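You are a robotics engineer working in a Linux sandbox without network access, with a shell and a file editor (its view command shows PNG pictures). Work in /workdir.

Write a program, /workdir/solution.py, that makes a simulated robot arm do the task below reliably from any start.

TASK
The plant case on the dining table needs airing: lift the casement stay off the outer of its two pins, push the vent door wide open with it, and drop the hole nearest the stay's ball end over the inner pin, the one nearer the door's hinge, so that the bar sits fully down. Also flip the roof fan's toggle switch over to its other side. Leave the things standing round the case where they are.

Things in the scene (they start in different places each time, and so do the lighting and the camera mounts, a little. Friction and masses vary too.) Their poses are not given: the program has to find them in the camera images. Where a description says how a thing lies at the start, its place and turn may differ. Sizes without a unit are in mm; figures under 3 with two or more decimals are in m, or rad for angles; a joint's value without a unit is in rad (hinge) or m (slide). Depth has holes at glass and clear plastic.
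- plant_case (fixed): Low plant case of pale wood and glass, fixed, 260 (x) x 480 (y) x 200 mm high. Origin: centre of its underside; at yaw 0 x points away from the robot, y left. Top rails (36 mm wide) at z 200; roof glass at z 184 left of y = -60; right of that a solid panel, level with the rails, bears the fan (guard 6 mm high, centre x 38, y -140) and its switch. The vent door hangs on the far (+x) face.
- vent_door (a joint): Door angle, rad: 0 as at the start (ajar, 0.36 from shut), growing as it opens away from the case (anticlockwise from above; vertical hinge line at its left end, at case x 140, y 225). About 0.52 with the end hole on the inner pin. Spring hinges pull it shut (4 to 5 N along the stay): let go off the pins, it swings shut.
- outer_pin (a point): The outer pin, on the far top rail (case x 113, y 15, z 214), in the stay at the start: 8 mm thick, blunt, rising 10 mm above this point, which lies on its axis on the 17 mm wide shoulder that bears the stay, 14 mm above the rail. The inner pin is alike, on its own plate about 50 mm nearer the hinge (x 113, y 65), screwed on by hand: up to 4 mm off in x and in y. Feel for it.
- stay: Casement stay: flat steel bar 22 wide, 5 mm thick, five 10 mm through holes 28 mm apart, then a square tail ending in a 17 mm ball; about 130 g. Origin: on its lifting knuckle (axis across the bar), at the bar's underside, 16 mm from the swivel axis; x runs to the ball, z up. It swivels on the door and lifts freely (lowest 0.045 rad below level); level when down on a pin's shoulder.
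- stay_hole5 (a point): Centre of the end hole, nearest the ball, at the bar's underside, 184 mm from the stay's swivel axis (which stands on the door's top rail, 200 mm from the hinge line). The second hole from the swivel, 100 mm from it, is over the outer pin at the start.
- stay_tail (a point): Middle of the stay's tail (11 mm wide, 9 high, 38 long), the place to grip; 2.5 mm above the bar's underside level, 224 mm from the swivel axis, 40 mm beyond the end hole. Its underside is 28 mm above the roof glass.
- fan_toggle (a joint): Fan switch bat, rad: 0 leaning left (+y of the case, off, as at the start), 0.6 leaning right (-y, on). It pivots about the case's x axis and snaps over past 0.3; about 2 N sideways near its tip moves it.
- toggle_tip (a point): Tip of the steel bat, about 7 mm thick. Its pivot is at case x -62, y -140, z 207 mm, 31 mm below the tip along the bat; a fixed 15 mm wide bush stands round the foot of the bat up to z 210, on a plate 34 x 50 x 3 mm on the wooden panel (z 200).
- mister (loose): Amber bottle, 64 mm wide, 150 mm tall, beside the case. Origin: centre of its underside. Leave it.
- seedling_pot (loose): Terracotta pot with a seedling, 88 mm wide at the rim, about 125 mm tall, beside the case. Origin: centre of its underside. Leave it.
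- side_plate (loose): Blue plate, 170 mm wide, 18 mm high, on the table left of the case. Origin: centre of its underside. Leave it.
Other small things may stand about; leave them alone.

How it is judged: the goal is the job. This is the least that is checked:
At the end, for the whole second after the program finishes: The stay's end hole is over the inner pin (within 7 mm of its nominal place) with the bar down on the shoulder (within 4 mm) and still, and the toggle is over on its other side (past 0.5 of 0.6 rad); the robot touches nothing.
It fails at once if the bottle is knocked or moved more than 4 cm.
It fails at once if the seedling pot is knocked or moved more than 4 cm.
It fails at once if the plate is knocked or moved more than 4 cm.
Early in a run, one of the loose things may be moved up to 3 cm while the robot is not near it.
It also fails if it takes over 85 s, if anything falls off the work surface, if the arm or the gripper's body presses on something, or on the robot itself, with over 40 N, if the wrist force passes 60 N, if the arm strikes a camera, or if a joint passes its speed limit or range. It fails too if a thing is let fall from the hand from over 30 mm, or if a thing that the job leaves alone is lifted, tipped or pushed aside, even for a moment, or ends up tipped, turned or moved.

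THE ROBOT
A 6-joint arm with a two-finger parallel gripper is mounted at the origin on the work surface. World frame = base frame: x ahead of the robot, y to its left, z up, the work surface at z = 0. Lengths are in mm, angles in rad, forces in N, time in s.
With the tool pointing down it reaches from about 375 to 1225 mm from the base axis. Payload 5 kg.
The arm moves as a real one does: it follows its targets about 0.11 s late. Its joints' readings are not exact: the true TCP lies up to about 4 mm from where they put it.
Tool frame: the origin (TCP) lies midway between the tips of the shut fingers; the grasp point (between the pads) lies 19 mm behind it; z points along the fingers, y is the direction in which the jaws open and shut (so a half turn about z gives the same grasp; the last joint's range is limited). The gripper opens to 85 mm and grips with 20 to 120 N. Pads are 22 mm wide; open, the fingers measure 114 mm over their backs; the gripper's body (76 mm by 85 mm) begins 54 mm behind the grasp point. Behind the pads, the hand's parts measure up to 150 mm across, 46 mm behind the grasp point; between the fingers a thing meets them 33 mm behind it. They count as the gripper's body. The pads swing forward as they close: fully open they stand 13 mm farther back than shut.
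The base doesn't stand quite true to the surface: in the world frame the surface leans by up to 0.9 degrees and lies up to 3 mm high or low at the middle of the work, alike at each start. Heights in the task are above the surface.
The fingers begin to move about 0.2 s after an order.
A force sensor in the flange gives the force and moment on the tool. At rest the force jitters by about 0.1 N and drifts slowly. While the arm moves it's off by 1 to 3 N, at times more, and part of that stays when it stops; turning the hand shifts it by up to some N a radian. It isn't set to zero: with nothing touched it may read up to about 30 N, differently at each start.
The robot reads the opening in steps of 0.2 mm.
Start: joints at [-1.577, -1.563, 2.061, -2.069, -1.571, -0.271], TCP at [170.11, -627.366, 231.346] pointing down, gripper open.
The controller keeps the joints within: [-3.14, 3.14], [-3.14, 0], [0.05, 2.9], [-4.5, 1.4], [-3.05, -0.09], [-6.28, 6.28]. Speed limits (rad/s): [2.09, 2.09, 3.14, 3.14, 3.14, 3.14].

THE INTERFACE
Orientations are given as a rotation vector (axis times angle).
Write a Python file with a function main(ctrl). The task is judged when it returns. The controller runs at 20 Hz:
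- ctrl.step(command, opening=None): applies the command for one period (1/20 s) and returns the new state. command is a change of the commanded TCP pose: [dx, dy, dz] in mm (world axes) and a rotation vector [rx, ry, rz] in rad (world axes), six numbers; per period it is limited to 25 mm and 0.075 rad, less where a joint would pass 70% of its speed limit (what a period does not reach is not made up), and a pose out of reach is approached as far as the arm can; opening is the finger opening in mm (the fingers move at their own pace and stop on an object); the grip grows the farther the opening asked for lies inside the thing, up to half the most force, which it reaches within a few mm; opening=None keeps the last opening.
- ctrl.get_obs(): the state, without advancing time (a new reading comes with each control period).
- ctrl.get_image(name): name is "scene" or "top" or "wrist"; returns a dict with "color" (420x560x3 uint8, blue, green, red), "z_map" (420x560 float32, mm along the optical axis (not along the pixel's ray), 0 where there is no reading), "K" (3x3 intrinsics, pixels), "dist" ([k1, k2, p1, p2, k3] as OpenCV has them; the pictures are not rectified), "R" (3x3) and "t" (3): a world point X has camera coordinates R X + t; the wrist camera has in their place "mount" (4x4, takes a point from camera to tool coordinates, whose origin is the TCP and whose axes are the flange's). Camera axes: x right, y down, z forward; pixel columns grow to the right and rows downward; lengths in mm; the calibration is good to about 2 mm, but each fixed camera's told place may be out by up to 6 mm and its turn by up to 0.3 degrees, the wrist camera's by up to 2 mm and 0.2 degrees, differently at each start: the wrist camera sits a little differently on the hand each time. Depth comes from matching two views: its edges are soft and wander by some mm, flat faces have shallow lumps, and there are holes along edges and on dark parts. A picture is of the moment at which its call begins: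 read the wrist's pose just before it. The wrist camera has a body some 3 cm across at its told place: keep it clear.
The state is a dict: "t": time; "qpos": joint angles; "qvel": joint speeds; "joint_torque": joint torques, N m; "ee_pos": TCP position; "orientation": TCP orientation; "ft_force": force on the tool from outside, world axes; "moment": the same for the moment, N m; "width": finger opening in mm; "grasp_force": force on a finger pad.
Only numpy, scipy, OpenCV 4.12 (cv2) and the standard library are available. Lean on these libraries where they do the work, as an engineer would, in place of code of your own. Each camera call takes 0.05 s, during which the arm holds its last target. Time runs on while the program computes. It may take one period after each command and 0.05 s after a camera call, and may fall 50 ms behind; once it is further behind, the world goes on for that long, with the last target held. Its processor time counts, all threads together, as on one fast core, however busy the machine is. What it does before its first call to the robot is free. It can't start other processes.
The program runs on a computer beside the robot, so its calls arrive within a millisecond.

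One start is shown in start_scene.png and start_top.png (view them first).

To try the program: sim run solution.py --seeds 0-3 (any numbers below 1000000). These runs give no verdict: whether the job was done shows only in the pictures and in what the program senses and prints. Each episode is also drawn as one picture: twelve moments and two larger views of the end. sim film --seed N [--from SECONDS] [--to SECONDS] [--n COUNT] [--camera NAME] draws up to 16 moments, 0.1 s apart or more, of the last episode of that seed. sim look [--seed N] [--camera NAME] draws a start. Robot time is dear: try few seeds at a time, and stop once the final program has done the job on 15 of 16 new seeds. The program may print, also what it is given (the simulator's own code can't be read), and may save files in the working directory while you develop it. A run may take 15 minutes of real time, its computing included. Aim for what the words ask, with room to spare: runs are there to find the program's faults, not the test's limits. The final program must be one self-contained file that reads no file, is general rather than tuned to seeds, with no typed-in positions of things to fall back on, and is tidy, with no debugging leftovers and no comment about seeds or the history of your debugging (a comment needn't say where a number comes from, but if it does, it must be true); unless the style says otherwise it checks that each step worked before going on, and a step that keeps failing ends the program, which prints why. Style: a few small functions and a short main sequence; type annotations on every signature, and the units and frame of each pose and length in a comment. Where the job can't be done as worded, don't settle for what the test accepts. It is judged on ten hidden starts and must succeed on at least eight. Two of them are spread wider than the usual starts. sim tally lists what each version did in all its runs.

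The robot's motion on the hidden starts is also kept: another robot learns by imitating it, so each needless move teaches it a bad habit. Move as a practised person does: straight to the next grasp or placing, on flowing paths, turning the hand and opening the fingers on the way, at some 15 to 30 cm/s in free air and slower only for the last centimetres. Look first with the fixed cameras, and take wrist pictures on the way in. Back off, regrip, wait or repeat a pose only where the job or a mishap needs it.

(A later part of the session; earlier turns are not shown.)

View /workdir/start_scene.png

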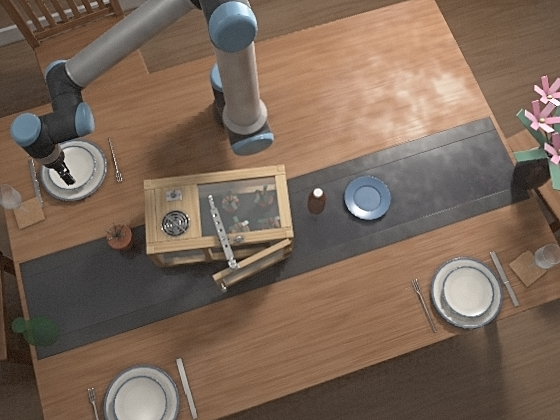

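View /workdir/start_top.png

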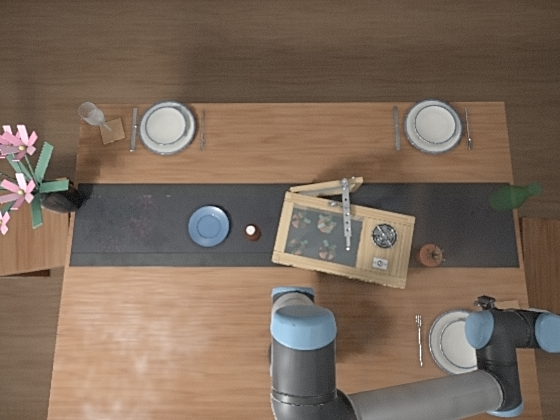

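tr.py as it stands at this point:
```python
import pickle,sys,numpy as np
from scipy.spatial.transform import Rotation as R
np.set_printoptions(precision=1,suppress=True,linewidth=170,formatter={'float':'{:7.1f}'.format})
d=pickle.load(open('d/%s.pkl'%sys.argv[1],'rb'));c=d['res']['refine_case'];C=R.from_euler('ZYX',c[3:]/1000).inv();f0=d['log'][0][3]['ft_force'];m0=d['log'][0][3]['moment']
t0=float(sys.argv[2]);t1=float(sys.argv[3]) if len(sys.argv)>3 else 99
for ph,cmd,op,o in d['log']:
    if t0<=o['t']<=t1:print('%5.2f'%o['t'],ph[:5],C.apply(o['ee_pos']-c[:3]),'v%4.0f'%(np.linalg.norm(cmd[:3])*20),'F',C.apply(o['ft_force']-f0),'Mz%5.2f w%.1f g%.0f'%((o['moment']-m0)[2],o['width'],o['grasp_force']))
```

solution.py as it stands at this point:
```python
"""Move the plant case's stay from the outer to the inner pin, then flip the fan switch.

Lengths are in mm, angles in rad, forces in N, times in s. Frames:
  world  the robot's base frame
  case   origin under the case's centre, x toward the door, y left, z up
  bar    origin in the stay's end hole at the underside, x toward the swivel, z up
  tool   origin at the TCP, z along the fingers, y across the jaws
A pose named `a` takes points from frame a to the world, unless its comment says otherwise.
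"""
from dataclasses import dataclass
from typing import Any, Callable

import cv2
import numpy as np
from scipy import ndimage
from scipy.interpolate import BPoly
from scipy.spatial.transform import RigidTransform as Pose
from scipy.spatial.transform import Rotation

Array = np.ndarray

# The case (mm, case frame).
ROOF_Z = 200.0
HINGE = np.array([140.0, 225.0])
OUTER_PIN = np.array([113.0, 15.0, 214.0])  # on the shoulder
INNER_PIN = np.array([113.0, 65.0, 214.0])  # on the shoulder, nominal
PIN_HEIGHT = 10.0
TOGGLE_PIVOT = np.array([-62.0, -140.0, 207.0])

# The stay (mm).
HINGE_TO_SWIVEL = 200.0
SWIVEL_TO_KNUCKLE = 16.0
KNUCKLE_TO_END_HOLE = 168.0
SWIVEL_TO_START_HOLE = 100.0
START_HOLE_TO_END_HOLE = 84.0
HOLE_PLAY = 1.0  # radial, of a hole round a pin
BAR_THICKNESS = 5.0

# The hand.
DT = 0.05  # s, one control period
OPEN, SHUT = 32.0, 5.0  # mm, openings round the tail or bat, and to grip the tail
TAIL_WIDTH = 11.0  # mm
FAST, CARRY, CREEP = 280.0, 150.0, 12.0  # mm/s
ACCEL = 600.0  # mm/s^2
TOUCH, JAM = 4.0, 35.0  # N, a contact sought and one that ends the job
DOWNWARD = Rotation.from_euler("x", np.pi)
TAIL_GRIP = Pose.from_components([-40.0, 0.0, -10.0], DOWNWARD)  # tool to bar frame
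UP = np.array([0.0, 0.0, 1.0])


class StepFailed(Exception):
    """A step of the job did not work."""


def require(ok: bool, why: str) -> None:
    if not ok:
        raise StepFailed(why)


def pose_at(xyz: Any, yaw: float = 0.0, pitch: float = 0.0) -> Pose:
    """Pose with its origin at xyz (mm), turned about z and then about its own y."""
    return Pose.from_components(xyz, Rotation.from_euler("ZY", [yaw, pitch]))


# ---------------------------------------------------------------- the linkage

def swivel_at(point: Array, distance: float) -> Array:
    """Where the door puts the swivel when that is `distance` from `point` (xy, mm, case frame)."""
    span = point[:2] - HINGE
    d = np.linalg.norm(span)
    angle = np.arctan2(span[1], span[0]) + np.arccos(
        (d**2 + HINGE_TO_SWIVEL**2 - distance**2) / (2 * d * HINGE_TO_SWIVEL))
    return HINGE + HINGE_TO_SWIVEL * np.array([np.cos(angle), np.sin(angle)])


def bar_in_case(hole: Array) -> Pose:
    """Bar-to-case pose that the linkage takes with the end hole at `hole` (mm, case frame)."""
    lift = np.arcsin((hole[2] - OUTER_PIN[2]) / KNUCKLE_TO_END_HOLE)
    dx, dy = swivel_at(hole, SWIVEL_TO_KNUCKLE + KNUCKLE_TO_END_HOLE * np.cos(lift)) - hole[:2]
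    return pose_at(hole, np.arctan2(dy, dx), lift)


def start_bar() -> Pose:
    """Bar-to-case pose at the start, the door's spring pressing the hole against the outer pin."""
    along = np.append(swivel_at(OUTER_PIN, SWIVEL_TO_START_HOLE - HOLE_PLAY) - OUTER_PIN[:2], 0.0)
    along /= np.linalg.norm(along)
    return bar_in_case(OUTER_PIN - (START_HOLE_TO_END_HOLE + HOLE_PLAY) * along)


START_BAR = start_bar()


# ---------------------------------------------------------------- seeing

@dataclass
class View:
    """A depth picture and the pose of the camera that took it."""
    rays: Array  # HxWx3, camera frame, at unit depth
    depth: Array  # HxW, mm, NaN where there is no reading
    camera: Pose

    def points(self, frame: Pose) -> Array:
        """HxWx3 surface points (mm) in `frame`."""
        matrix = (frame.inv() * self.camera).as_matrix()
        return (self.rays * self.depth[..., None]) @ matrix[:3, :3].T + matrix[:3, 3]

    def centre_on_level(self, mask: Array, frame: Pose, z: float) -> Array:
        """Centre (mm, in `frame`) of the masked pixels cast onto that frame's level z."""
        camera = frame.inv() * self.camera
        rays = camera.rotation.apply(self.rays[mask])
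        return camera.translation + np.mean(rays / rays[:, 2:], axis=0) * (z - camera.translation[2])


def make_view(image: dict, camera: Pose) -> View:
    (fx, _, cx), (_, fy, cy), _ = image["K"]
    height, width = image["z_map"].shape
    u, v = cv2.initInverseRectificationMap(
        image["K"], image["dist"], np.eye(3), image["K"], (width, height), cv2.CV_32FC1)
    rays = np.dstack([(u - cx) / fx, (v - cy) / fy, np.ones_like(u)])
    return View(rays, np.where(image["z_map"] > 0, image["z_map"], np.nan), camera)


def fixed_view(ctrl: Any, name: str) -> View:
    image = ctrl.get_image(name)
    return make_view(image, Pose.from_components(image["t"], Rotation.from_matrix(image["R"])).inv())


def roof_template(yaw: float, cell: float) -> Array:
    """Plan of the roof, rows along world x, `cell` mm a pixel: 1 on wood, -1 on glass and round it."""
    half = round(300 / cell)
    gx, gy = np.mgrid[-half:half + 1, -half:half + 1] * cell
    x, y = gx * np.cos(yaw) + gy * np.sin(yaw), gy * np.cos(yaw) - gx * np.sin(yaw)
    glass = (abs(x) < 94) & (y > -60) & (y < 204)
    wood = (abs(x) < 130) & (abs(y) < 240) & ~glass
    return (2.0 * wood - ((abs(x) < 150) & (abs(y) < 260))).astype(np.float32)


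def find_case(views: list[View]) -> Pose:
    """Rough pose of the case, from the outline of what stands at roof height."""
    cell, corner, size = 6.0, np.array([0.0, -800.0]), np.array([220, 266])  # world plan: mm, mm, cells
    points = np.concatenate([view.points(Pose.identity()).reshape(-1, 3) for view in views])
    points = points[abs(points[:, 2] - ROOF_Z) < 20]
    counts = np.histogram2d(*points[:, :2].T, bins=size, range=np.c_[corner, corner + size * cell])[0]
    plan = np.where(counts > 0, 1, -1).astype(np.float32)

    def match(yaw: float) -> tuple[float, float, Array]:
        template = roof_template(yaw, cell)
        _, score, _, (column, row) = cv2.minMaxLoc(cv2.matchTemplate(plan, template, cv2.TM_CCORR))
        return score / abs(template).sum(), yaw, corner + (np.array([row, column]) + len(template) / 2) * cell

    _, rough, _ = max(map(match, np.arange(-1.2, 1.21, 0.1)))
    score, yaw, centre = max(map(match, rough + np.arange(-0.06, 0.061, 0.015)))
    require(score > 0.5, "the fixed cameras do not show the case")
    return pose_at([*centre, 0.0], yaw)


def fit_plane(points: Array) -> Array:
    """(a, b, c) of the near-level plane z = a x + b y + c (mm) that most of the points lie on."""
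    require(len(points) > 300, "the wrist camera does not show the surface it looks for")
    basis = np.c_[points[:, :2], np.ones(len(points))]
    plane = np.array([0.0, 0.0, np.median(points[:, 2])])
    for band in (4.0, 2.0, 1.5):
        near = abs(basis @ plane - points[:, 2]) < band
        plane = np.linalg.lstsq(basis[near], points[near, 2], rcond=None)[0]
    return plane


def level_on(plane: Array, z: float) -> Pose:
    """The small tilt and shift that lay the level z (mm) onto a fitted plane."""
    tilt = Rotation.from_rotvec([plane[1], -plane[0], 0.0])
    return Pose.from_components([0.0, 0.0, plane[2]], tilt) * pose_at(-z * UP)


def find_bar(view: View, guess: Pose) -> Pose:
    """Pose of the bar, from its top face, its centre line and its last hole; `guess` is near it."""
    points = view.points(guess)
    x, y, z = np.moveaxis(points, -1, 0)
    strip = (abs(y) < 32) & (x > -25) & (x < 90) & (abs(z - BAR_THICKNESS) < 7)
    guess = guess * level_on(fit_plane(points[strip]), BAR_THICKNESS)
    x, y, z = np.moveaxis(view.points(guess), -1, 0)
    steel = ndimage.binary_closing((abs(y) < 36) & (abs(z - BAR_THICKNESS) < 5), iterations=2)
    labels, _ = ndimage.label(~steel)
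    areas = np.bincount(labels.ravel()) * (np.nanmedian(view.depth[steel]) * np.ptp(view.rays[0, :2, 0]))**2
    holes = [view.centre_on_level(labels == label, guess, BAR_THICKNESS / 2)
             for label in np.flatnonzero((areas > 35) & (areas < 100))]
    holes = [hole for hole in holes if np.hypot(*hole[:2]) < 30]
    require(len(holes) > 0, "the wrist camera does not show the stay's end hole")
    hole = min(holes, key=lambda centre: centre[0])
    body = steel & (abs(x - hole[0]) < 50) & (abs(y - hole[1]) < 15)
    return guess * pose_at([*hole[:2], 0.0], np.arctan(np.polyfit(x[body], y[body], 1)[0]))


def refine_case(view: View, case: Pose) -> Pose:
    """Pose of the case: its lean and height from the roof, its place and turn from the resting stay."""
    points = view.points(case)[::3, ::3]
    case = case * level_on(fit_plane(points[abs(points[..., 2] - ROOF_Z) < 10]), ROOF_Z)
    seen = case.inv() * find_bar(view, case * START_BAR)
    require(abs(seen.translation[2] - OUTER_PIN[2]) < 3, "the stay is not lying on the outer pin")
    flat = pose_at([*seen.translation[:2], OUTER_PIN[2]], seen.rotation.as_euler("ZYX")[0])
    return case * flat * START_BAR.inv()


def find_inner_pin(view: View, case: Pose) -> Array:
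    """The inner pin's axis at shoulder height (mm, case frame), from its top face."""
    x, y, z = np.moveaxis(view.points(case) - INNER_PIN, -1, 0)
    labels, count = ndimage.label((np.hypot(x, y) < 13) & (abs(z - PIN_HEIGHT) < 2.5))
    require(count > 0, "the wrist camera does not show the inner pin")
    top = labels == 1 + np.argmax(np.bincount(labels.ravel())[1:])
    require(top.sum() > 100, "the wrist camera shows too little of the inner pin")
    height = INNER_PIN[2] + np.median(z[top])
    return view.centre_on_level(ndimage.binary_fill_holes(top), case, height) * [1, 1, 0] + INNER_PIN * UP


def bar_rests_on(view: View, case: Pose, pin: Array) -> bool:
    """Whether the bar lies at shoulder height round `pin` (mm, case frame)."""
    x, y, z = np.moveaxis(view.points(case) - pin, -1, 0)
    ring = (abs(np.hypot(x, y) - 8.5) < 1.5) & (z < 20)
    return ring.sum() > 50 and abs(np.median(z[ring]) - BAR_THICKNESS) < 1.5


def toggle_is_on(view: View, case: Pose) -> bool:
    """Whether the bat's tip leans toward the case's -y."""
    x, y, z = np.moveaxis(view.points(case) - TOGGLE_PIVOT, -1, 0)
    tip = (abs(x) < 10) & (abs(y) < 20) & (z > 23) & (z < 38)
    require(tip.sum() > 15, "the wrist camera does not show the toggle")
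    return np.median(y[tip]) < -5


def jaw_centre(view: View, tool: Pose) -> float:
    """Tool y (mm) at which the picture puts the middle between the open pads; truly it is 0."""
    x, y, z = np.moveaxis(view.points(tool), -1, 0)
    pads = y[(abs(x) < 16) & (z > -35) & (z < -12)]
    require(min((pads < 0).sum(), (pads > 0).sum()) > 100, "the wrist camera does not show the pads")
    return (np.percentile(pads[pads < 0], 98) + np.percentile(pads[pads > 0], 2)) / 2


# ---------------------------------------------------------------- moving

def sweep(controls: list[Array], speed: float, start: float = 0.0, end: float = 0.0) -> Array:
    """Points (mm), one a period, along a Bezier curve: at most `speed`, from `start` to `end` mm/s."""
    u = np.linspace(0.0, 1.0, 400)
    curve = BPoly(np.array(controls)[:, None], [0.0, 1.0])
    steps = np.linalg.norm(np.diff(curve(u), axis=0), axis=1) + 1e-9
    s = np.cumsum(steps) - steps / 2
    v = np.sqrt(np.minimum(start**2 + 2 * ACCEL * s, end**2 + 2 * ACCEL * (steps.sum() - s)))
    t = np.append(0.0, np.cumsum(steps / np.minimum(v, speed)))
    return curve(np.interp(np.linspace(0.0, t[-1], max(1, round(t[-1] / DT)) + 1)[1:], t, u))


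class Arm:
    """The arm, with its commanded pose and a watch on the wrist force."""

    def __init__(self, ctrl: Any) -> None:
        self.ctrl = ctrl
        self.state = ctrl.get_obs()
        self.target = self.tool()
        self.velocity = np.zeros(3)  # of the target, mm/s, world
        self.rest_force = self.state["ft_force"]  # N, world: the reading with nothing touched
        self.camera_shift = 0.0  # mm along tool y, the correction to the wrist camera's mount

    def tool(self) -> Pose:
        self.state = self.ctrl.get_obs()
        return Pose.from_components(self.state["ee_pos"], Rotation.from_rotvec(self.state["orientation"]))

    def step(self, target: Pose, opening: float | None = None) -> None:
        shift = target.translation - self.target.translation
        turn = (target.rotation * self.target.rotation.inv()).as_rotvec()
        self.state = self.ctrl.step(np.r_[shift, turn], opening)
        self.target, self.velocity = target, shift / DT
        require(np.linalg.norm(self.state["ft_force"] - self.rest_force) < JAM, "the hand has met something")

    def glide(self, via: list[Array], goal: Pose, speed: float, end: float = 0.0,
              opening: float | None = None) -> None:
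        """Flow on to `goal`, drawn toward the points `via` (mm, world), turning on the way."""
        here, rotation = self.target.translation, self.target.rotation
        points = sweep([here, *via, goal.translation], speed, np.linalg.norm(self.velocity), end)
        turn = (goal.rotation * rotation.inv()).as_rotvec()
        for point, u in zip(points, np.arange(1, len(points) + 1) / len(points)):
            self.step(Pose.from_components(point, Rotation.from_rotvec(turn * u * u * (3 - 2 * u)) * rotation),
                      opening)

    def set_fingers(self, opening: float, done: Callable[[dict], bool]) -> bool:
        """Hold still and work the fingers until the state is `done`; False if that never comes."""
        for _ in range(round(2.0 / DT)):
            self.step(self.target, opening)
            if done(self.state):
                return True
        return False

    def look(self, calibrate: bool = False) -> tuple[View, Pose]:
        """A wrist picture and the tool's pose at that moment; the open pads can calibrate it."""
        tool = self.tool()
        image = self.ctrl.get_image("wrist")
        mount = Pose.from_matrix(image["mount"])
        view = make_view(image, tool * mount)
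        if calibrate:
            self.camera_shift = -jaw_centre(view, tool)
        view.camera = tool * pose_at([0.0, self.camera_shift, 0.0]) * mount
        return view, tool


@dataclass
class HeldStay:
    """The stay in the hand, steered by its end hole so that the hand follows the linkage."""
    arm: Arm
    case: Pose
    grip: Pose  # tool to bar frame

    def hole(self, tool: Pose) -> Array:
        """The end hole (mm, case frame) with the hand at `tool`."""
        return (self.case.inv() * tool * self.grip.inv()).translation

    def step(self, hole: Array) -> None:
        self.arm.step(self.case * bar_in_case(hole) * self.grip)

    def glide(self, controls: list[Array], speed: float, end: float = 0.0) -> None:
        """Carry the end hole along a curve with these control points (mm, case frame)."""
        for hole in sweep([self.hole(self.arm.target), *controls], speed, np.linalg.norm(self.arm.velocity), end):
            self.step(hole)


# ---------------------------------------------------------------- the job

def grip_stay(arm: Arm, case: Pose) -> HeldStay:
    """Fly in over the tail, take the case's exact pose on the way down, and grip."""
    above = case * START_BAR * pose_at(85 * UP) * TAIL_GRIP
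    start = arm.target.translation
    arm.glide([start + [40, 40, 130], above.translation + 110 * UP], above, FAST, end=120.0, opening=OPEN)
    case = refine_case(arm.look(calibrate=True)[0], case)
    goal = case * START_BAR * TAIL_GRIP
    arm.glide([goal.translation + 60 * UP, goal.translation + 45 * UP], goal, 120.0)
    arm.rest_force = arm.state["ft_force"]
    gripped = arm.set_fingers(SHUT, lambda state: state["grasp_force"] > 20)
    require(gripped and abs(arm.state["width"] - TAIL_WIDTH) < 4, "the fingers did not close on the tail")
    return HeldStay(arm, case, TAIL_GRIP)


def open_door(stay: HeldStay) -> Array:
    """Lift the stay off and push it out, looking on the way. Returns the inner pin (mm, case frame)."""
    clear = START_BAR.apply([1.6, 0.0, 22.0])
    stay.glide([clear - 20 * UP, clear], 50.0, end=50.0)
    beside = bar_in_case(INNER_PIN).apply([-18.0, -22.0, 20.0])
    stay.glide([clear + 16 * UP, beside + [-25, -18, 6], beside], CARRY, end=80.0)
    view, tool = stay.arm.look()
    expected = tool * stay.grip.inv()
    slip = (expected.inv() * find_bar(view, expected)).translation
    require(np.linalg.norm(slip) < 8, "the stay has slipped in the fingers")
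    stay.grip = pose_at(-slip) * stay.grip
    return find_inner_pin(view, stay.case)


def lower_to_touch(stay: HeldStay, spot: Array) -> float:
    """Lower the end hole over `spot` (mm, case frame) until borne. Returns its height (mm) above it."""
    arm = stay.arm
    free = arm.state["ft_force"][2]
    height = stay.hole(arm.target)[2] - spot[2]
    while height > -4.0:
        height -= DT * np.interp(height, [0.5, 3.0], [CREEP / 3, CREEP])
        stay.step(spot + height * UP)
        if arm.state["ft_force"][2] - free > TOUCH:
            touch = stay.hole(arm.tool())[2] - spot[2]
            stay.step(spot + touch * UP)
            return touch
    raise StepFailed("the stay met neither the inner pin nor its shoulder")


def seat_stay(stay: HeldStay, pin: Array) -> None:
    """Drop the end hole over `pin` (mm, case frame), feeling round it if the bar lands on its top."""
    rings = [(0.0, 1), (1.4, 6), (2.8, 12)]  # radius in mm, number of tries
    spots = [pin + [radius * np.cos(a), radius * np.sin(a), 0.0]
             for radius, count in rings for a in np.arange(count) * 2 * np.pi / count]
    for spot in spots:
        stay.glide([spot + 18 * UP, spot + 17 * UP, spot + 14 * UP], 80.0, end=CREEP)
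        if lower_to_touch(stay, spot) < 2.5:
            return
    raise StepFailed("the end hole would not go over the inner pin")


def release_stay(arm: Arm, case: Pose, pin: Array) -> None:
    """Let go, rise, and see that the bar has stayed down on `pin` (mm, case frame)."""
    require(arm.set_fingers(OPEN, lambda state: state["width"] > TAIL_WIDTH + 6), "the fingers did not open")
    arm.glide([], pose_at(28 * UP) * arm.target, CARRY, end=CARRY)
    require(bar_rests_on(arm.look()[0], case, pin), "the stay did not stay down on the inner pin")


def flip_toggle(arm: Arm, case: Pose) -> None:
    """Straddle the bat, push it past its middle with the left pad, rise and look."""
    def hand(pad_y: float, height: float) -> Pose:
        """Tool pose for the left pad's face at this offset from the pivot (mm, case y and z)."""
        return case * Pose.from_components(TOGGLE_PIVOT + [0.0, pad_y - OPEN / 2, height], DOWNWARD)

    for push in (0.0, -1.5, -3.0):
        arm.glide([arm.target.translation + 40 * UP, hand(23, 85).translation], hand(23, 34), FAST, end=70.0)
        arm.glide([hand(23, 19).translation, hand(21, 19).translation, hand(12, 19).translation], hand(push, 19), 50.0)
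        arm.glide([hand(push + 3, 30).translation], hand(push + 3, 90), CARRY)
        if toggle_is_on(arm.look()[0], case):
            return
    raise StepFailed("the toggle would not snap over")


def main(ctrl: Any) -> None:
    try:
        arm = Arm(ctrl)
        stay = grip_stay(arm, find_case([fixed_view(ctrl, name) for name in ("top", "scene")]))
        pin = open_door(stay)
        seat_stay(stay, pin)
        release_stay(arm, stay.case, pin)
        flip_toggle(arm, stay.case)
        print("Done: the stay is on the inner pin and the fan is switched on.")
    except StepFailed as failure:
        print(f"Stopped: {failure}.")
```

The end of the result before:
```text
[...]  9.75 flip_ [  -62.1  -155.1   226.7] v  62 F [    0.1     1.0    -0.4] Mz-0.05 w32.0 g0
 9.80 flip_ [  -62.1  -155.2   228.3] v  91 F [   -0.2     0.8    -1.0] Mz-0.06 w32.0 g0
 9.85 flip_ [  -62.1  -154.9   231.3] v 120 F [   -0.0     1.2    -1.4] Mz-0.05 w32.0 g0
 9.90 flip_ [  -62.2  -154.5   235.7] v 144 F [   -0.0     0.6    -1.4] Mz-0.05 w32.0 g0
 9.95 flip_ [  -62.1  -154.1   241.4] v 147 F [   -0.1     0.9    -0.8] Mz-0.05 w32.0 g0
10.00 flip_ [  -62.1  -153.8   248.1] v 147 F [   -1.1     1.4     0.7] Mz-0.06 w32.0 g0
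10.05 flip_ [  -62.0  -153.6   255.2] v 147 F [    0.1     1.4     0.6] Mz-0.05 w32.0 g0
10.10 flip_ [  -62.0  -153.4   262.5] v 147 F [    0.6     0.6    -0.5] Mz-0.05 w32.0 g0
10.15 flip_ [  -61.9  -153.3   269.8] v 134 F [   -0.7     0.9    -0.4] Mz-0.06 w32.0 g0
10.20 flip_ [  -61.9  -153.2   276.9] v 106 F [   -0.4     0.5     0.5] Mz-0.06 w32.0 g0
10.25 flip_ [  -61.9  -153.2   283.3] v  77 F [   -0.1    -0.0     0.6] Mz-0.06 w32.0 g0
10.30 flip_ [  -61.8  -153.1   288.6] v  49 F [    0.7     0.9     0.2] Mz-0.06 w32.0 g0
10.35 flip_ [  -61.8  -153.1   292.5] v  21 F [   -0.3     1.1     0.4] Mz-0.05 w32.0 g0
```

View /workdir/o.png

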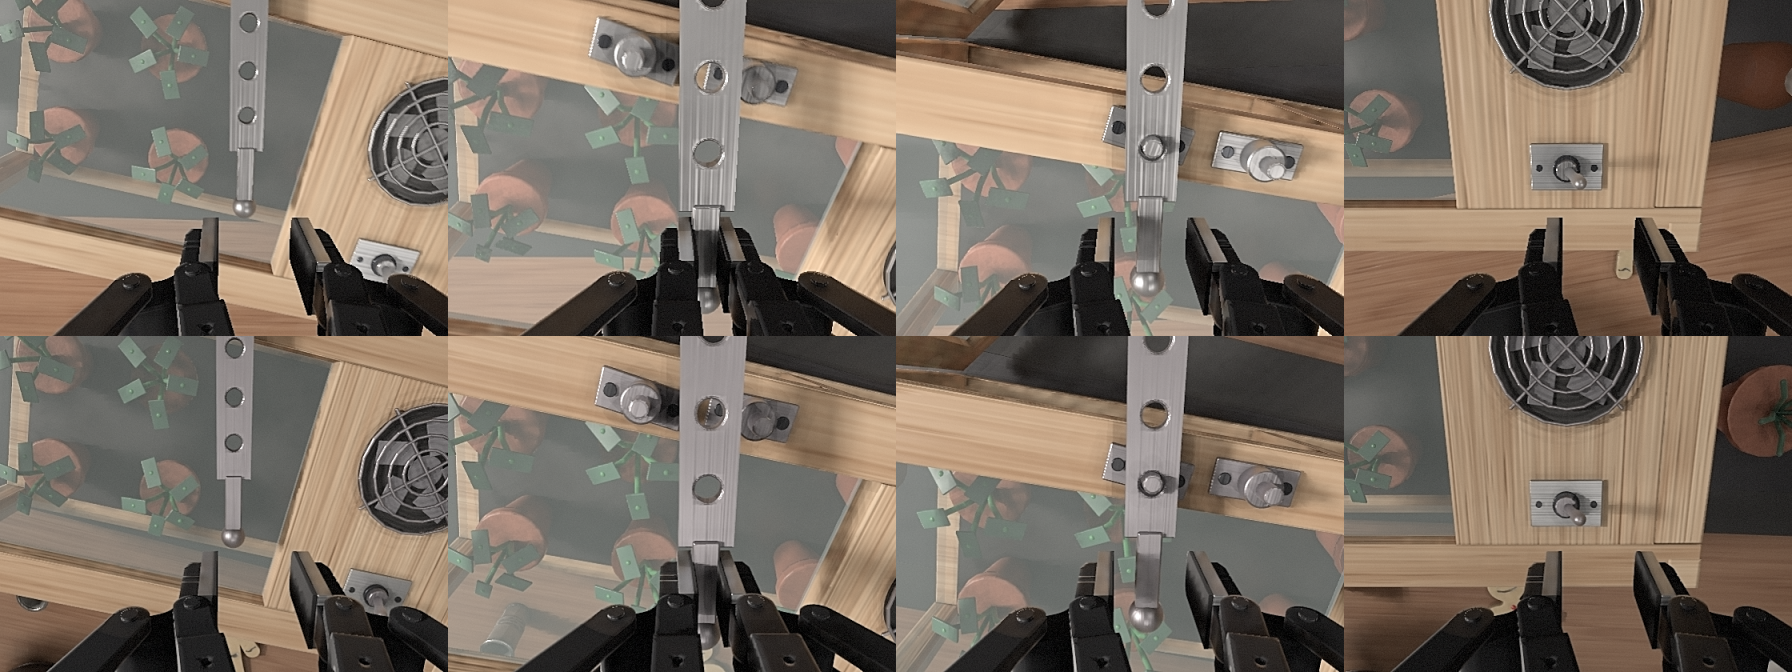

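```bash
cd /workdir; echo "1.0 -1.0 0" > bias.txt; sim run dbg.py --seeds 4; python3 tr.py $(ls -t d | head -1 | sed s/.pkl//) 5.9 9.5;  echo "-2.2 0.8 0" > bias.txt; sim run dbg.py --seeds 5; python3 tr.py $(ls -t d | head -1 | sed s/.pkl//) 5.9 8.5; rm bias.txt
```

```text
seed 4: ran (11.95 s)
  peaks (forces smoothed over 0.04 s; joint_speed as a share of its limit): {'wrist_N': 14.75, 'joint_speed': 0.28}
  printed:
     0.00 find_case [ 573.    1.    0. -215.    0.    0.]
     3.20 jaw_centre 0.18
     3.20 find_bar [ 7.23 -2.53 -0.01  1.89  4.06  1.4 ]
     3.20 refine_case [ 581.58   -2.84    0.95 -213.08   -7.97   -5.19]
     5.60 find_bar [ 0.3  -0.13 -0.05  3.12 -3.41  1.16]
     5.60 find_inner_pin [114.58  64.61 214.  ]
     7.45 lower_to_touch 0.21
     8.05 bar_rests_on 1.0
    10.60 toggle_is_on 1.0
    Done: the stay is on the inner pin and the fan is switched on.
    r573_1
seed 4 drawn, picture: /workdir/pics/film_15_4.png
1 run
 5.90 seat_ [   65.0    40.9   227.4] v  79 F [   -3.3    -2.1     0.6] Mz-0.24 w9.5 g63
 5.95 seat_ [   67.2    44.2   227.0] v  79 F [   -3.0    -2.4    -0.1] Mz-0.23 w9.5 g63
 6.00 seat_ [   69.3    47.4   226.5] v  77 F [   -2.9    -2.1     0.1] Mz-0.25 w9.5 g63
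 6.05 seat_ [   71.4    50.6   225.7] v  57 F [   -1.8    -0.9     0.2] Mz-0.23 w9.5 g63
 6.10 seat_ [   73.2    53.1   224.4] v  31 F [   -2.2    -0.5     0.5] Mz-0.21 w9.5 g63
 6.15 seat_ [   74.2    54.6   222.9] v  15 F [   -1.8    -1.2    -0.6] Mz-0.24 w9.5 g63
 6.20 seat_ [   74.6    55.3   221.5] v  15 F [   -2.0    -0.9     0.5] Mz-0.27 w9.5 g63
 6.25 seat_ [   74.7    55.6   220.5] v  15 F [   -2.4    -1.5     1.0] Mz-0.26 w9.5 g63
 6.30 seat_ [   74.8    55.6   219.7] v  15 F [   -2.6    -2.0     0.9] Mz-0.25 w9.5 g63
 6.35 seat_ [   74.9    55.7   218.9] v  15 F [   -2.7    -2.6     0.7] Mz-0.26 w9.5 g63
 6.40 seat_ [   74.9    55.7   218.2] v  15 F [   -2.1    -2.3     0.9] Mz-0.26 w9.5 g63
 6.45 seat_ [   75.0    55.7   217.4] v  15 F [   -2.4    -1.5     0.2] Mz-0.27 w9.5 g63
 6.50 seat_ [   75.0    55.7   216.7] v  15 F [   -2.5    -1.2     1.0] Mz-0.26 w9.5 g63
 6.55 seat_ [   75.0    55.7   215.9] v  15 F [   -3.0    -0.2     1.0] Mz-0.32 w9.5 g63
 6.60 seat_ [   75.0    55.8   215.1] v  15 F [   -3.2    -0.0     1.2] Mz-0.34 w9.5 g63
 6.65 seat_ [   75.0    55.8   214.4] v  15 F [   -3.1    -0.6     1.0] Mz-0.33 w9.5 g63
 6.70 seat_ [   75.0    55.8   213.6] v  15 F [   -2.8    -0.5     0.4] Mz-0.34 w9.5 g63
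 6.75 seat_ [   75.1    55.8   212.9] v  15 F [   -3.2     0.1     1.0] Mz-0.34 w9.5 g63
 6.80 seat_ [   75.1    55.8   212.1] v  15 F [   -3.6     0.5     0.8] Mz-0.34 w9.5 g63
 6.85 seat_ [   75.1    55.8   211.4] v  15 F [   -3.3     0.4     0.7] Mz-0.35 w9.5 g63
 6.90 seat_ [   75.1    55.8   210.6] v  15 F [   -2.8     0.4     0.8] Mz-0.34 w9.5 g63
 6.95 seat_ [   75.2    55.8   209.9] v  15 F [   -3.2     0.3     1.2] Mz-0.33 w9.5 g63
 7.00 seat_ [   75.2    55.8   209.1] v  15 F [   -3.0    -0.4     0.6] Mz-0.33 w9.5 g63
 7.05 seat_ [   75.2    55.8   208.4] v  15 F [   -3.4     0.0     0.9] Mz-0.31 w9.5 g63
 7.10 seat_ [   75.3    55.8   207.6] v  13 F [   -3.4    -0.5     0.7] Mz-0.31 w9.5 g63
 7.15 seat_ [   75.3    55.8   206.9] v  11 F [   -2.7    -0.7     0.5] Mz-0.31 w9.5 g63
 7.20 seat_ [   75.3    55.8   206.3] v   9 F [   -2.6    -0.4     0.3] Mz-0.30 w9.5 g63
 7.25 seat_ [   75.4    55.8   205.7] v   8 F [   -2.8    -0.1     0.4] Mz-0.31 w9.5 g63
 7.30 seat_ [   75.4    55.8   205.2] v   7 F [   -2.0    -0.1     0.7] Mz-0.30 w9.5 g63
 7.35 seat_ [   75.4    55.8   204.8] v   6 F [   -2.6    -0.0     0.5] Mz-0.31 w9.5 g63
 7.40 seat_ [   75.4    55.8   204.5] v   5 F [   -4.0    -0.2     5.6] Mz-0.28 w9.5 g64
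 7.45 seat_ [   75.5    55.8   204.4] v   0 F [   -7.1     0.5     8.2] Mz-0.28 w9.5 g64
 7.50 relea [   75.6    55.9   204.4] v   0 F [   -7.8     0.6     9.3] Mz-0.28 w9.5 g64
 7.55 relea [   75.6    55.9   204.4] v   0 F [   -7.8     0.7     9.4] Mz-0.28 w9.5 g64
 7.60 relea [   75.6    55.9   204.4] v   0 F [   -7.7     0.7     9.2] Mz-0.27 w9.5 g64
 7.65 relea [   75.6    55.9   204.4] v   0 F [   -8.0     0.6     9.3] Mz-0.28 w9.5 g64
 7.70 relea [   75.8    55.9   204.3] v   0 F [    3.6     0.4    -0.1] Mz-0.18 w15.5 g0
 7.75 relea [   76.0    55.8   204.3] v   0 F [    3.7     0.5    -0.2] Mz-0.17 w22.9 g0
 7.80 relea [   76.0    55.8   204.4] v  19 F [    3.8     0.6    -0.3] Mz-0.17 w30.2 g0
 7.85 relea [   75.9    55.8   204.7] v  50 F [    3.9     0.6    -0.7] Mz-0.17 w32.0 g0
 7.90 relea [   75.9    55.8   205.9] v  81 F [    3.9     1.1    -1.1] Mz-0.17 w32.0 g0
 7.95 relea [   75.9    55.8   208.3] v 113 F [    3.1     1.6    -1.3] Mz-0.17 w32.0 g0
 8.00 relea [   75.9    55.7   212.3] v 144 F [    3.1     1.6    -1.5] Mz-0.17 w32.0 g0
 8.05 relea [   75.9    55.7   217.8] v 154 F [    3.8    -0.1    -0.9] Mz-0.18 w32.0 g0
 8.15 flip_ [   76.4    55.6   229.4] v 165 F [    4.6     0.2     0.2] Mz-0.17 w32.0 g0
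 8.20 flip_ [   75.5    54.6   234.0] v 197 F [    5.0     1.5    -1.7] Mz-0.17 w32.0 g0
 8.25 flip_ [   73.3    51.4   239.8] v 228 F [    4.9     2.2     0.6] Mz-0.17 w32.0 g0
 8.30 flip_ [   69.4    45.9   245.7] v 258 F [    4.6     3.0     0.9] Mz-0.18 w32.0 g0
 8.35 flip_ [   63.8    38.2   251.0] v 279 F [    4.2     2.5     0.1] Mz-0.16 w32.0 g0
 8.40 flip_ [   57.2    28.9   255.8] v 279 F [    2.8     1.2    -0.5] Mz-0.17 w32.0 g0
 8.45 flip_ [   49.8    18.7   259.8] v 279 F [    2.5     0.3     0.7] Mz-0.17 w32.0 g0
 8.50 flip_ [   41.9     7.9   263.0] v 279 F [    1.7     0.1    -0.2] Mz-0.17 w32.0 g0
 8.55 flip_ [   33.9    -3.1   265.7] v 279 F [    2.3    -0.0    -0.5] Mz-0.16 w32.0 g0
 8.60 flip_ [   25.7   -14.2   267.8] v 279 F [    3.0    -0.2    -1.1] Mz-0.17 w32.0 g0
 8.65 flip_ [   17.5   -25.4   269.4] v 279 F [    3.8     0.2    -0.3] Mz-0.17 w32.0 g0
 8.70 flip_ [    9.3   -36.6   270.5] v 279 F [    3.6     0.6     0.0] Mz-0.17 w32.0 g0
 8.75 flip_ [    1.0   -47.9   271.3] v 279 F [    3.4     0.4    -0.6] Mz-0.15 w32.0 g0
 8.80 flip_ [   -7.3   -59.1   271.5] v 279 F [    4.7     0.8     0.7] Mz-0.15 w32.0 g0
 8.85 flip_ [  -15.5   -70.4   271.2] v 279 F [    2.6     1.3     0.1] Mz-0.15 w32.0 g0
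 8.90 flip_ [  -23.7   -81.6   270.4] v 264 F [    3.5     1.5     0.5] Mz-0.15 w32.0 g0
 8.95 flip_ [  -31.7   -92.5   268.9] v 234 F [    4.3     1.2     0.6] Mz-0.16 w32.0 g0
 9.00 flip_ [  -39.2  -102.6   266.6] v 204 F [    3.5    -0.5    -0.1] Mz-0.16 w32.0 g0
 9.05 flip_ [  -45.8  -111.5   263.7] v 174 F [    1.6    -0.7     1.4] Mz-0.15 w32.0 g0
 9.10 flip_ [  -51.4  -119.1   259.9] v 144 F [    3.1    -0.9     2.0] Mz-0.15 w32.0 g0
 9.15 flip_ [  -55.8  -125.0   255.5] v 114 F [    2.8    -0.7     1.7] Mz-0.15 w32.0 g0
 9.20 flip_ [  -58.9  -129.0   250.7] v  85 F [    1.9    -0.5     0.9] Mz-0.15 w32.0 g0
 9.25 flip_ [  -60.7  -131.3   245.9] v  51 F [    3.0    -1.1    -0.8] Mz-0.15 w32.0 g0
 9.30 flip_ [  -61.5  -132.4   242.1] v  51 F [    3.0    -0.2    -0.0] Mz-0.15 w32.0 g0
 9.35 flip_ [  -61.9  -132.8   238.9] v  51 F [    2.7     0.0     0.7] Mz-0.15 w32.0 g0
 9.40 flip_ [  -62.0  -133.2   236.1] v  51 F [    2.5     0.6     0.4] Mz-0.15 w32.0 g0
 9.45 flip_ [  -62.0  -133.6   233.5] v  51 F [    3.4     0.2     0.8] Mz-0.14 w32.0 g0
 9.50 flip_ [  -62.0  -134.3   231.1] v  51 F [    2.9     0.3    -0.1] Mz-0.15 w32.0 g0
seed 5: ran (12.55 s)
  peaks (forces smoothed over 0.04 s; joint_speed as a share of its limit): {'wrist_N': 16.22, 'joint_speed': 0.29}
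  printed:
     0.00 find_case [ 555.  -11.    0. -100.    0.    0.]
     3.10 jaw_centre 0.43
     3.10 find_bar [  2.42  -1.84  -0.13 -15.11   2.84   3.41]
     3.10 refine_case [ 559.31  -13.55    2.1  -115.08   -8.58   -6.5 ]
     5.50 find_bar [ 0.3  -0.23 -0.34  4.74 -3.2   0.55]
     5.50 find_inner_pin [109.86  64.92 214.  ]
     6.40 lower_to_touch 10.12
     8.05 lower_to_touch -0.03
     8.65 bar_rests_on 1.0
    11.20 toggle_is_on 1.0
    Done: the stay is on the inner pin and the fan is switched on.
    r555_-11
seed 5 drawn, picture: /workdir/pics/film_16_5.png
1 run
 5.90 seat_ [   64.5    52.8   226.1] v  67 F [   -7.1    -2.9     1.5] Mz 1.00 w9.5 g63
 5.95 seat_ [   65.6    56.4   224.8] v  35 F [   -7.1    -2.0     1.5] Mz 0.98 w9.5 g63
 6.00 seat_ [   66.2    58.6   223.2] v  15 F [   -6.7    -2.5     0.7] Mz 0.95 w9.5 g63
 6.05 seat_ [   66.3    59.5   221.8] v  15 F [   -6.0    -3.0     0.2] Mz 0.92 w9.5 g63
 6.10 seat_ [   66.4    59.9   220.7] v  15 F [   -7.3    -3.0     0.6] Mz 0.95 w9.5 g63
 6.15 seat_ [   66.5    60.0   219.9] v  15 F [   -7.2    -3.1     0.8] Mz 0.96 w9.5 g63
 6.20 seat_ [   66.5    60.1   219.1] v  15 F [   -7.6    -3.3     0.6] Mz 0.96 w9.5 g63
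 6.25 seat_ [   66.6    60.1   218.4] v  15 F [   -7.1    -2.8     0.3] Mz 0.95 w9.5 g63
 6.30 seat_ [   66.6    60.1   217.6] v  15 F [   -7.6    -3.0     0.4] Mz 0.96 w9.5 g63
 6.35 seat_ [   66.8    60.1   217.0] v  15 F [   -8.7    -3.1    12.1] Mz 1.00 w9.5 g64
 6.40 seat_ [   67.2    60.1   216.9] v  23 F [  -10.0    -2.5    16.0] Mz 1.04 w9.5 g65
 6.45 seat_ [   67.2    60.1   217.0] v  43 F [   -6.6    -2.7     8.0] Mz 1.01 w9.5 g64
 6.50 seat_ [   66.9    60.1   217.6] v  74 F [   -6.2    -2.6    -1.0] Mz 0.90 w9.5 g62
 6.55 seat_ [   66.8    60.1   219.2] v  16 F [   -7.7    -3.4    -0.1] Mz 0.93 w9.5 g63
 6.60 seat_ [   67.4    60.0   221.2] v  30 F [   -6.7    -2.4     0.5] Mz 1.03 w9.5 g63
 6.65 seat_ [   68.0    59.9   221.8] v  15 F [   -6.4    -2.7     0.6] Mz 1.07 w9.5 g63
 6.70 seat_ [   68.2    59.8   221.4] v  15 F [   -6.8    -2.9     0.7] Mz 0.98 w9.5 g63
 6.75 seat_ [   68.1    59.8   220.6] v  15 F [   -6.3    -3.6     0.5] Mz 0.96 w9.5 g63
 6.80 seat_ [   68.1    59.8   219.9] v  15 F [   -6.9    -3.4     0.3] Mz 0.95 w9.5 g63
 6.85 seat_ [   68.1    59.8   219.1] v  15 F [   -6.7    -2.7    -0.2] Mz 0.94 w9.5 g63
 6.90 seat_ [   68.1    59.8   218.4] v  15 F [   -7.4    -2.9    -0.1] Mz 0.94 w9.5 g63
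 6.95 seat_ [   68.1    59.8   217.6] v  15 F [   -6.8    -2.2    -0.0] Mz 0.90 w9.5 g63
 7.00 seat_ [   68.1    59.8   216.9] v  15 F [   -6.5    -3.0     0.3] Mz 0.96 w9.5 g63
 7.05 seat_ [   68.2    59.8   216.2] v  15 F [   -6.1    -3.3     0.5] Mz 1.02 w9.5 g63
 7.10 seat_ [   68.3    59.8   215.5] v  15 F [   -6.0    -3.4     0.6] Mz 1.00 w9.5 g63
 7.15 seat_ [   68.3    59.8   214.7] v  15 F [   -6.4    -3.5     0.5] Mz 1.01 w9.5 g63
 7.20 seat_ [   68.3    59.8   214.0] v  15 F [   -6.6    -3.2     0.8] Mz 1.00 w9.5 g63
 7.25 seat_ [   68.4    59.8   213.2] v  15 F [   -6.1    -3.9     1.1] Mz 0.99 w9.5 g63
 7.30 seat_ [   68.4    59.8   212.5] v  15 F [   -6.3    -3.6     0.3] Mz 0.99 w9.5 g63
 7.35 seat_ [   68.4    59.8   211.7] v  15 F [   -6.1    -3.3     0.5] Mz 0.98 w9.5 g63
 7.40 seat_ [   68.4    59.8   211.0] v  15 F [   -5.7    -4.1     0.5] Mz 0.96 w9.5 g63
 7.45 seat_ [   68.5    59.8   210.2] v  15 F [   -6.4    -3.7     0.4] Mz 0.98 w9.5 g63
 7.50 seat_ [   68.5    59.8   209.5] v  15 F [   -5.3    -3.1     0.6] Mz 0.93 w9.5 g63
 7.55 seat_ [   68.5    59.8   208.8] v  15 F [   -6.4    -3.2     0.4] Mz 0.94 w9.5 g63
 7.60 seat_ [   68.6    59.8   208.0] v  13 F [   -6.0    -3.5    -0.1] Mz 0.95 w9.5 g63
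 7.65 seat_ [   68.6    59.8   207.3] v  11 F [   -5.8    -3.4     0.1] Mz 0.95 w9.5 g63
 7.70 seat_ [   68.6    59.8   206.6] v   9 F [   -5.8    -4.0     0.1] Mz 0.96 w9.5 g63
 7.75 seat_ [   68.6    59.8   206.1] v   8 F [   -5.9    -3.4     0.2] Mz 0.95 w9.5 g63
 7.80 seat_ [   68.7    59.8   205.6] v   7 F [   -6.1    -3.3     0.6] Mz 0.95 w9.5 g63
 7.85 seat_ [   68.7    59.8   205.2] v   6 F [   -5.8    -3.9    -0.3] Mz 0.96 w9.5 g63
 7.90 seat_ [   68.7    59.8   204.9] v   5 F [   -5.7    -3.3     0.2] Mz 0.95 w9.5 g63
 7.95 seat_ [   68.7    59.8   204.6] v   5 F [   -6.0    -3.3     0.1] Mz 0.95 w9.5 g63
 8.00 seat_ [   68.8    59.8   204.4] v   5 F [   -9.1    -2.8     6.8] Mz 0.95 w9.5 g63
 8.05 seat_ [   68.9    59.8   204.4] v   4 F [   -9.3    -2.9     8.7] Mz 0.98 w9.5 g64
 8.10 relea [   69.0    59.8   204.4] v   0 F [   -9.4    -2.6     8.4] Mz 0.98 w9.5 g64
 8.15 relea [   69.0    59.8   204.4] v   0 F [   -9.3    -2.9     7.9] Mz 0.98 w9.5 g64
 8.20 relea [   69.0    59.8   204.4] v   0 F [   -9.5    -2.8     7.9] Mz 0.98 w9.5 g64
 8.25 relea [   69.0    59.8   204.4] v   0 F [   -9.5    -2.7     8.0] Mz 0.97 w9.5 g64
 8.30 relea [   69.0    59.8   204.3] v   0 F [   -0.9    -2.0     0.6] Mz 0.82 w15.3 g0
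 8.35 relea [   69.2    59.8   204.3] v   0 F [   -0.7    -2.0     0.6] Mz 0.82 w22.9 g0
 8.40 relea [   69.2    59.8   204.3] v  19 F [   -0.7    -2.0     0.3] Mz 0.82 w30.2 g0
 8.45 relea [   69.1    59.8   204.7] v  50 F [   -0.7    -1.9    -0.2] Mz 0.82 w32.0 g0
 8.50 relea [   69.1    59.8   205.9] v  81 F [   -0.7    -1.9    -0.4] Mz 0.81 w32.0 g0
```

```bash
cd /workdir; python3 - <<'E'
s=open('solution.py').read()
def rep(a,b):
    global s
    assert s.count(a)==1,a
    s=s.replace(a,b)
def between(a,b,new):
    global s
    i=s.index(a);j=s.index(b,i);s=s[:i]+new+s[j:]
rep("from typing import Any, Callable","from typing import Any, Callable, TypeVar")
rep("Array = np.ndarray\n","Array = np.ndarray\nReading = TypeVar(\"Reading\")\n")
rep("DOWNWARD = Rot","TRIES = 3\nDOWNWARD = Rot")
rep('''    """A depth picture and the pose of the camera that took it."""''','''    """A depth picture and where it was taken from."""''')
rep('''    camera: Pose

''','''    carrier: Pose  # of the tool for the wrist camera, the identity for a fixed one
    mount: Pose  # camera to carrier frame

''')
rep("(frame.inv() * self.camera).as_matrix()","(frame.inv() * self.carrier * self.mount).as_matrix()")
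rep("camera = frame.inv() * self.camera\n","camera = frame.inv() * self.carrier * self.mount\n")
rep("def make_view(image: dict, camera: Pose) -> View:\n",'def make_view(image: dict, carrier: Pose, mount: Pose) -> View:\n')
rep("np.nan), camera)","np.nan), carrier, mount)")
rep('''    return make_view(image, Pose.from_components(image["t"], Rotation.from_matrix(image["R"])).inv())''',
'''    world_to_camera = Pose.from_components(image["t"], Rotation.from_matrix(image["R"]))
    return make_view(image, Pose.identity(), world_to_camera.inv())''')
rep('''def find_bar(view: View, guess: Pose) -> Pose:
    """Pose of the bar, from its top face, its centre line and its last hole; `guess` is near it."""''',
'''def find_bar(view: View, guess: Pose, within: float) -> Pose:
    """Pose of the bar, `within` so many mm of `guess`, from its top face, centre line and last hole."""''')
rep('''    areas = np.bincount(labels.ravel()) * (np.nanmedian(view.depth[steel]) * np.ptp(view.rays[0, :2, 0]))**2
''','''    pixel = np.nanmedian(view.depth[steel]) * np.ptp(view.rays[0, :2, 0])  # mm on the bar
    areas = np.bincount(labels.ravel()) * pixel**2
''')
rep("np.hypot(*hole[:2]) < 30]","np.hypot(*hole[:2]) < within]")
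rep("find_bar(view, case * START_BAR)","find_bar(view, case * START_BAR, within=35.0)")
rep("def jaw_centre(view: View, tool: Pose)","def jaw_centre(view: View)")
rep("view.points(tool)","view.points(view.carrier)")
rep("self.camera_shift = 0.0  # mm along tool y, the correction to the wrist camera's mount",
    "self.mount: Pose | None = None  # wrist camera to tool frame, once corrected")
between("    def look(self","\n\n@dataclass\nclass HeldStay",'''    def wrist_view(self) -> View:
        """A wrist picture. The first one, taken with the jaws open, centres the camera's mount on them."""
        tool = self.tool()
        image = self.ctrl.get_image("wrist")
        view = make_view(image, tool, Pose.from_matrix(image["mount"]))
        if self.mount is None:
            self.mount = pose_at([0.0, -jaw_centre(view), 0.0]) * view.mount
        view.mount = self.mount
        return view

    def look(self, measure: Callable[[View], Reading]) -> Reading:
        """Measure something in a wrist picture; if the picture will not do, stop and take another."""
        for _ in range(TRIES - 1):
            try:
                return measure(self.wrist_view())
            except StepFailed:
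                self.velocity = np.zeros(3)
        return measure(self.wrist_view())
''')
rep('''    def step(self, hole: Array) -> None:
''','''    def grip_seen(self, view: View) -> Pose:
        """The grip (tool to bar frame), shifted to put the end hole where the picture shows it."""
        expected = view.carrier * self.grip.inv()
        return pose_at(-(expected.inv() * find_bar(view, expected, within=8.0)).translation) * self.grip

    def step(self, hole: Array) -> None:
        """One period toward the end hole at `hole` (mm, case frame)."""
''')
rep('''    def step(self, target: Pose, opening: float | None = None) -> None:
''','''    def step(self, target: Pose, opening: float | None = None) -> None:
        """One period toward the tool pose `target` and the finger opening (mm)."""
''')
rep('''    def tool(self) -> Pose:
''','''    def tool(self) -> Pose:
        """The tool's measured pose."""
''')
between("    case = refine_case(arm.look","\n\ndef open_door",'''    arm.rest_force = arm.state["ft_force"]
    for _ in range(TRIES):
        case = arm.look(lambda view: refine_case(view, case))
        goal = case * START_BAR * TAIL_GRIP
        arm.glide([goal.translation + 60 * UP, goal.translation + 45 * UP], goal, 120.0)
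        gripped = arm.set_fingers(SHUT, lambda state: state["grasp_force"] > 20)
        if gripped and abs(arm.state["width"] - TAIL_WIDTH) < 4:
            return HeldStay(arm, case, TAIL_GRIP)
        open_fingers(arm)
        arm.glide([], pose_at(85 * UP) * goal, CARRY)
    raise StepFailed("the fingers would not close on the stay's tail")
''')
rep("def grip_stay(",'''def open_fingers(arm: Arm) -> None:
    """Open the fingers, waiting only until they are off the tail."""
    require(arm.set_fingers(OPEN, lambda state: state["width"] > TAIL_WIDTH + 6), "the fingers did not open")


def grip_stay(''')
between("    view, tool = stay.arm.look()","\n\ndef lower_to_touch",'''    stay.grip, pin = stay.arm.look(lambda view: (stay.grip_seen(view), find_inner_pin(view, stay.case)))
    return pin
''')
between('''    require(arm.set_fingers(OPEN, lambda state: state["width"] > TAIL_WIDTH + 6), "the fingers did not open")
    arm.glide([], pose_at(28''',"\n\ndef flip_toggle",'''    open_fingers(arm)
    arm.glide([], pose_at(28 * UP) * arm.target, CARRY, end=CARRY)
    arm.look(lambda view: check_bar_down(view, case, pin))
''')
rep('''def bar_rests_on(view: View, case: Pose, pin: Array) -> bool:
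    """Whether the bar lies''','''def check_bar_down(view: View, case: Pose, pin: Array) -> None:
    """Require that the bar lies''')
rep("    return ring.sum() > 50 and abs(np.median(z[ring]) - BAR_THICKNESS) < 1.5\n",
'''    require(ring.sum() > 50 and abs(np.median(z[ring]) - BAR_THICKNESS) < 1.5,
            "the stay did not stay down on the inner pin")
''')
rep("if toggle_is_on(arm.look()[0], case):","if arm.look(lambda view: toggle_is_on(view, case)):")
rep('''    for push in (0.0, -1.5, -3.0):
''','''    for push in (0.0, -1.5, -3.0):  # mm, the pad's last offset from the pivot in case y
''')
rep('''        arm.glide([hand(23, 19).translation, hand(21, 19).translation, hand(12, 19).translation], hand(push, 19), 50.0)''',
'''        arm.glide([hand(y, 19).translation for y in (23, 21, 12)], hand(push, 19), 50.0)''')
rep('''    clear = START_BAR.apply([1.6, 0.0, 22.0])
''','''    clear = START_BAR.apply([1.6, 0.0, 22.0])  # end hole (mm, case frame) with the bar just off the pin
''')
rep('''    beside = bar_in_case(INNER_PIN).apply([-18.0, -22.0, 20.0])
''','''    beside = bar_in_case(INNER_PIN).apply([-18.0, -22.0, 20.0])  # likewise, where it does not hide the pin
''')
rep('''    above = case * START_BAR * pose_at(85 * UP) * TAIL_GRIP
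    start = arm.target.translation
''','''    above = case * START_BAR * pose_at(85 * UP) * TAIL_GRIP  # tool pose for the picture
    start = arm.target.translation  # mm, world
''')
open('solution.py','w').write(s)
E
sed -i 's/ bar_rests_on//' dbg.py
cat > off.py <<'E'
import pickle,glob,numpy as np,solution as S
from solution import *
np.set_printoptions(precision=2,suppress=True,linewidth=170)
import sys
for f in sorted(glob.glob('d/r*.pkl')):
    d=pickle.load(open(f,'rb'));ims=d['ims']
    if len(ims)<6:continue
    def wv(im):
        o=im['obs'];v=make_view(im,Pose.from_components(o['ee_pos'],Rotation.from_rotvec(o['orientation'])),Pose.from_matrix(im['mount']));v.mount=pose_at([0,-d['res']['jaw_centre'],0])*v.mount;return v
    c=d['res']['refine_case'];case=Pose.from_components(c[:3],Rotation.from_euler('ZYX',c[3:]/1000));v=wv(ims[2]);worst=0
    if len(sys.argv)>1:
      for a in np.arange(8)*np.pi/4:
        q=case.inv()*refine_case(v,case*pose_at([22*np.cos(a),22*np.sin(a),4*np.cos(3*a)],.04*np.sin(2*a+1)))
        worst=max(worst,np.linalg.norm(q.apply(TOGGLE_PIVOT)-TOGGLE_PIVOT))
    pin=d['res']['find_inner_pin']
    x,y,z=np.moveaxis(wv(ims[-2]).points(case)-pin,-1,0);ring=(abs(np.hypot(x,y)-8.5)<1.5)&(z<20);top=(np.hypot(x,y)<6)&(abs(z-10)<2.2)
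    s='ring z %.2f n %d pin top %.2f %.2f z %.1f n %d'%(np.median(z[ring]),ring.sum(),x[top].mean(),y[top].mean(),np.median(z[top]),top.sum())
    x,y,z=np.moveaxis(wv(ims[-1]).points(case)-TOGGLE_PIVOT,-1,0);t=(abs(x)<10)&(abs(y)<20)&(z>27)&(z<38)
    fz=np.array([l[3]['ft_force'] for l in d['log'] if l[0]=='flip_toggle'])
    print(f[2:-4].ljust(10),'worst %.2f'%worst,s,'| tip %.1f %.1f %.1f n %d'%(np.median(x[t]),np.median(y[t]),np.median(z[t]),t.sum()),'Fmax %.1f'%np.linalg.norm(fz-fz[-1],axis=1).max())
E
python3 off.py 1; awk 'length>115' solution.py
```

```text
r495_-155  worst 0.16 ring z 5.25 n 1444 pin top -0.47 0.35 z 10.2 n 521 | tip 0.8 -7.6 28.7 n 135 Fmax 6.1
r501_-29   worst 0.15 ring z 5.42 n 1459 pin top -0.34 0.32 z 10.3 n 495 | tip 1.1 -7.8 28.4 n 113 Fmax 6.2
r555_-11   worst 0.13 ring z 4.95 n 1410 pin top -0.06 0.12 z 9.8 n 485 | tip 1.7 -8.6 28.5 n 123 Fmax 4.6
r573_1     worst 0.16 ring z 5.18 n 1418 pin top -0.02 -0.15 z 10.2 n 446 | tip 0.8 -7.9 28.6 n 118 Fmax 5.2
```

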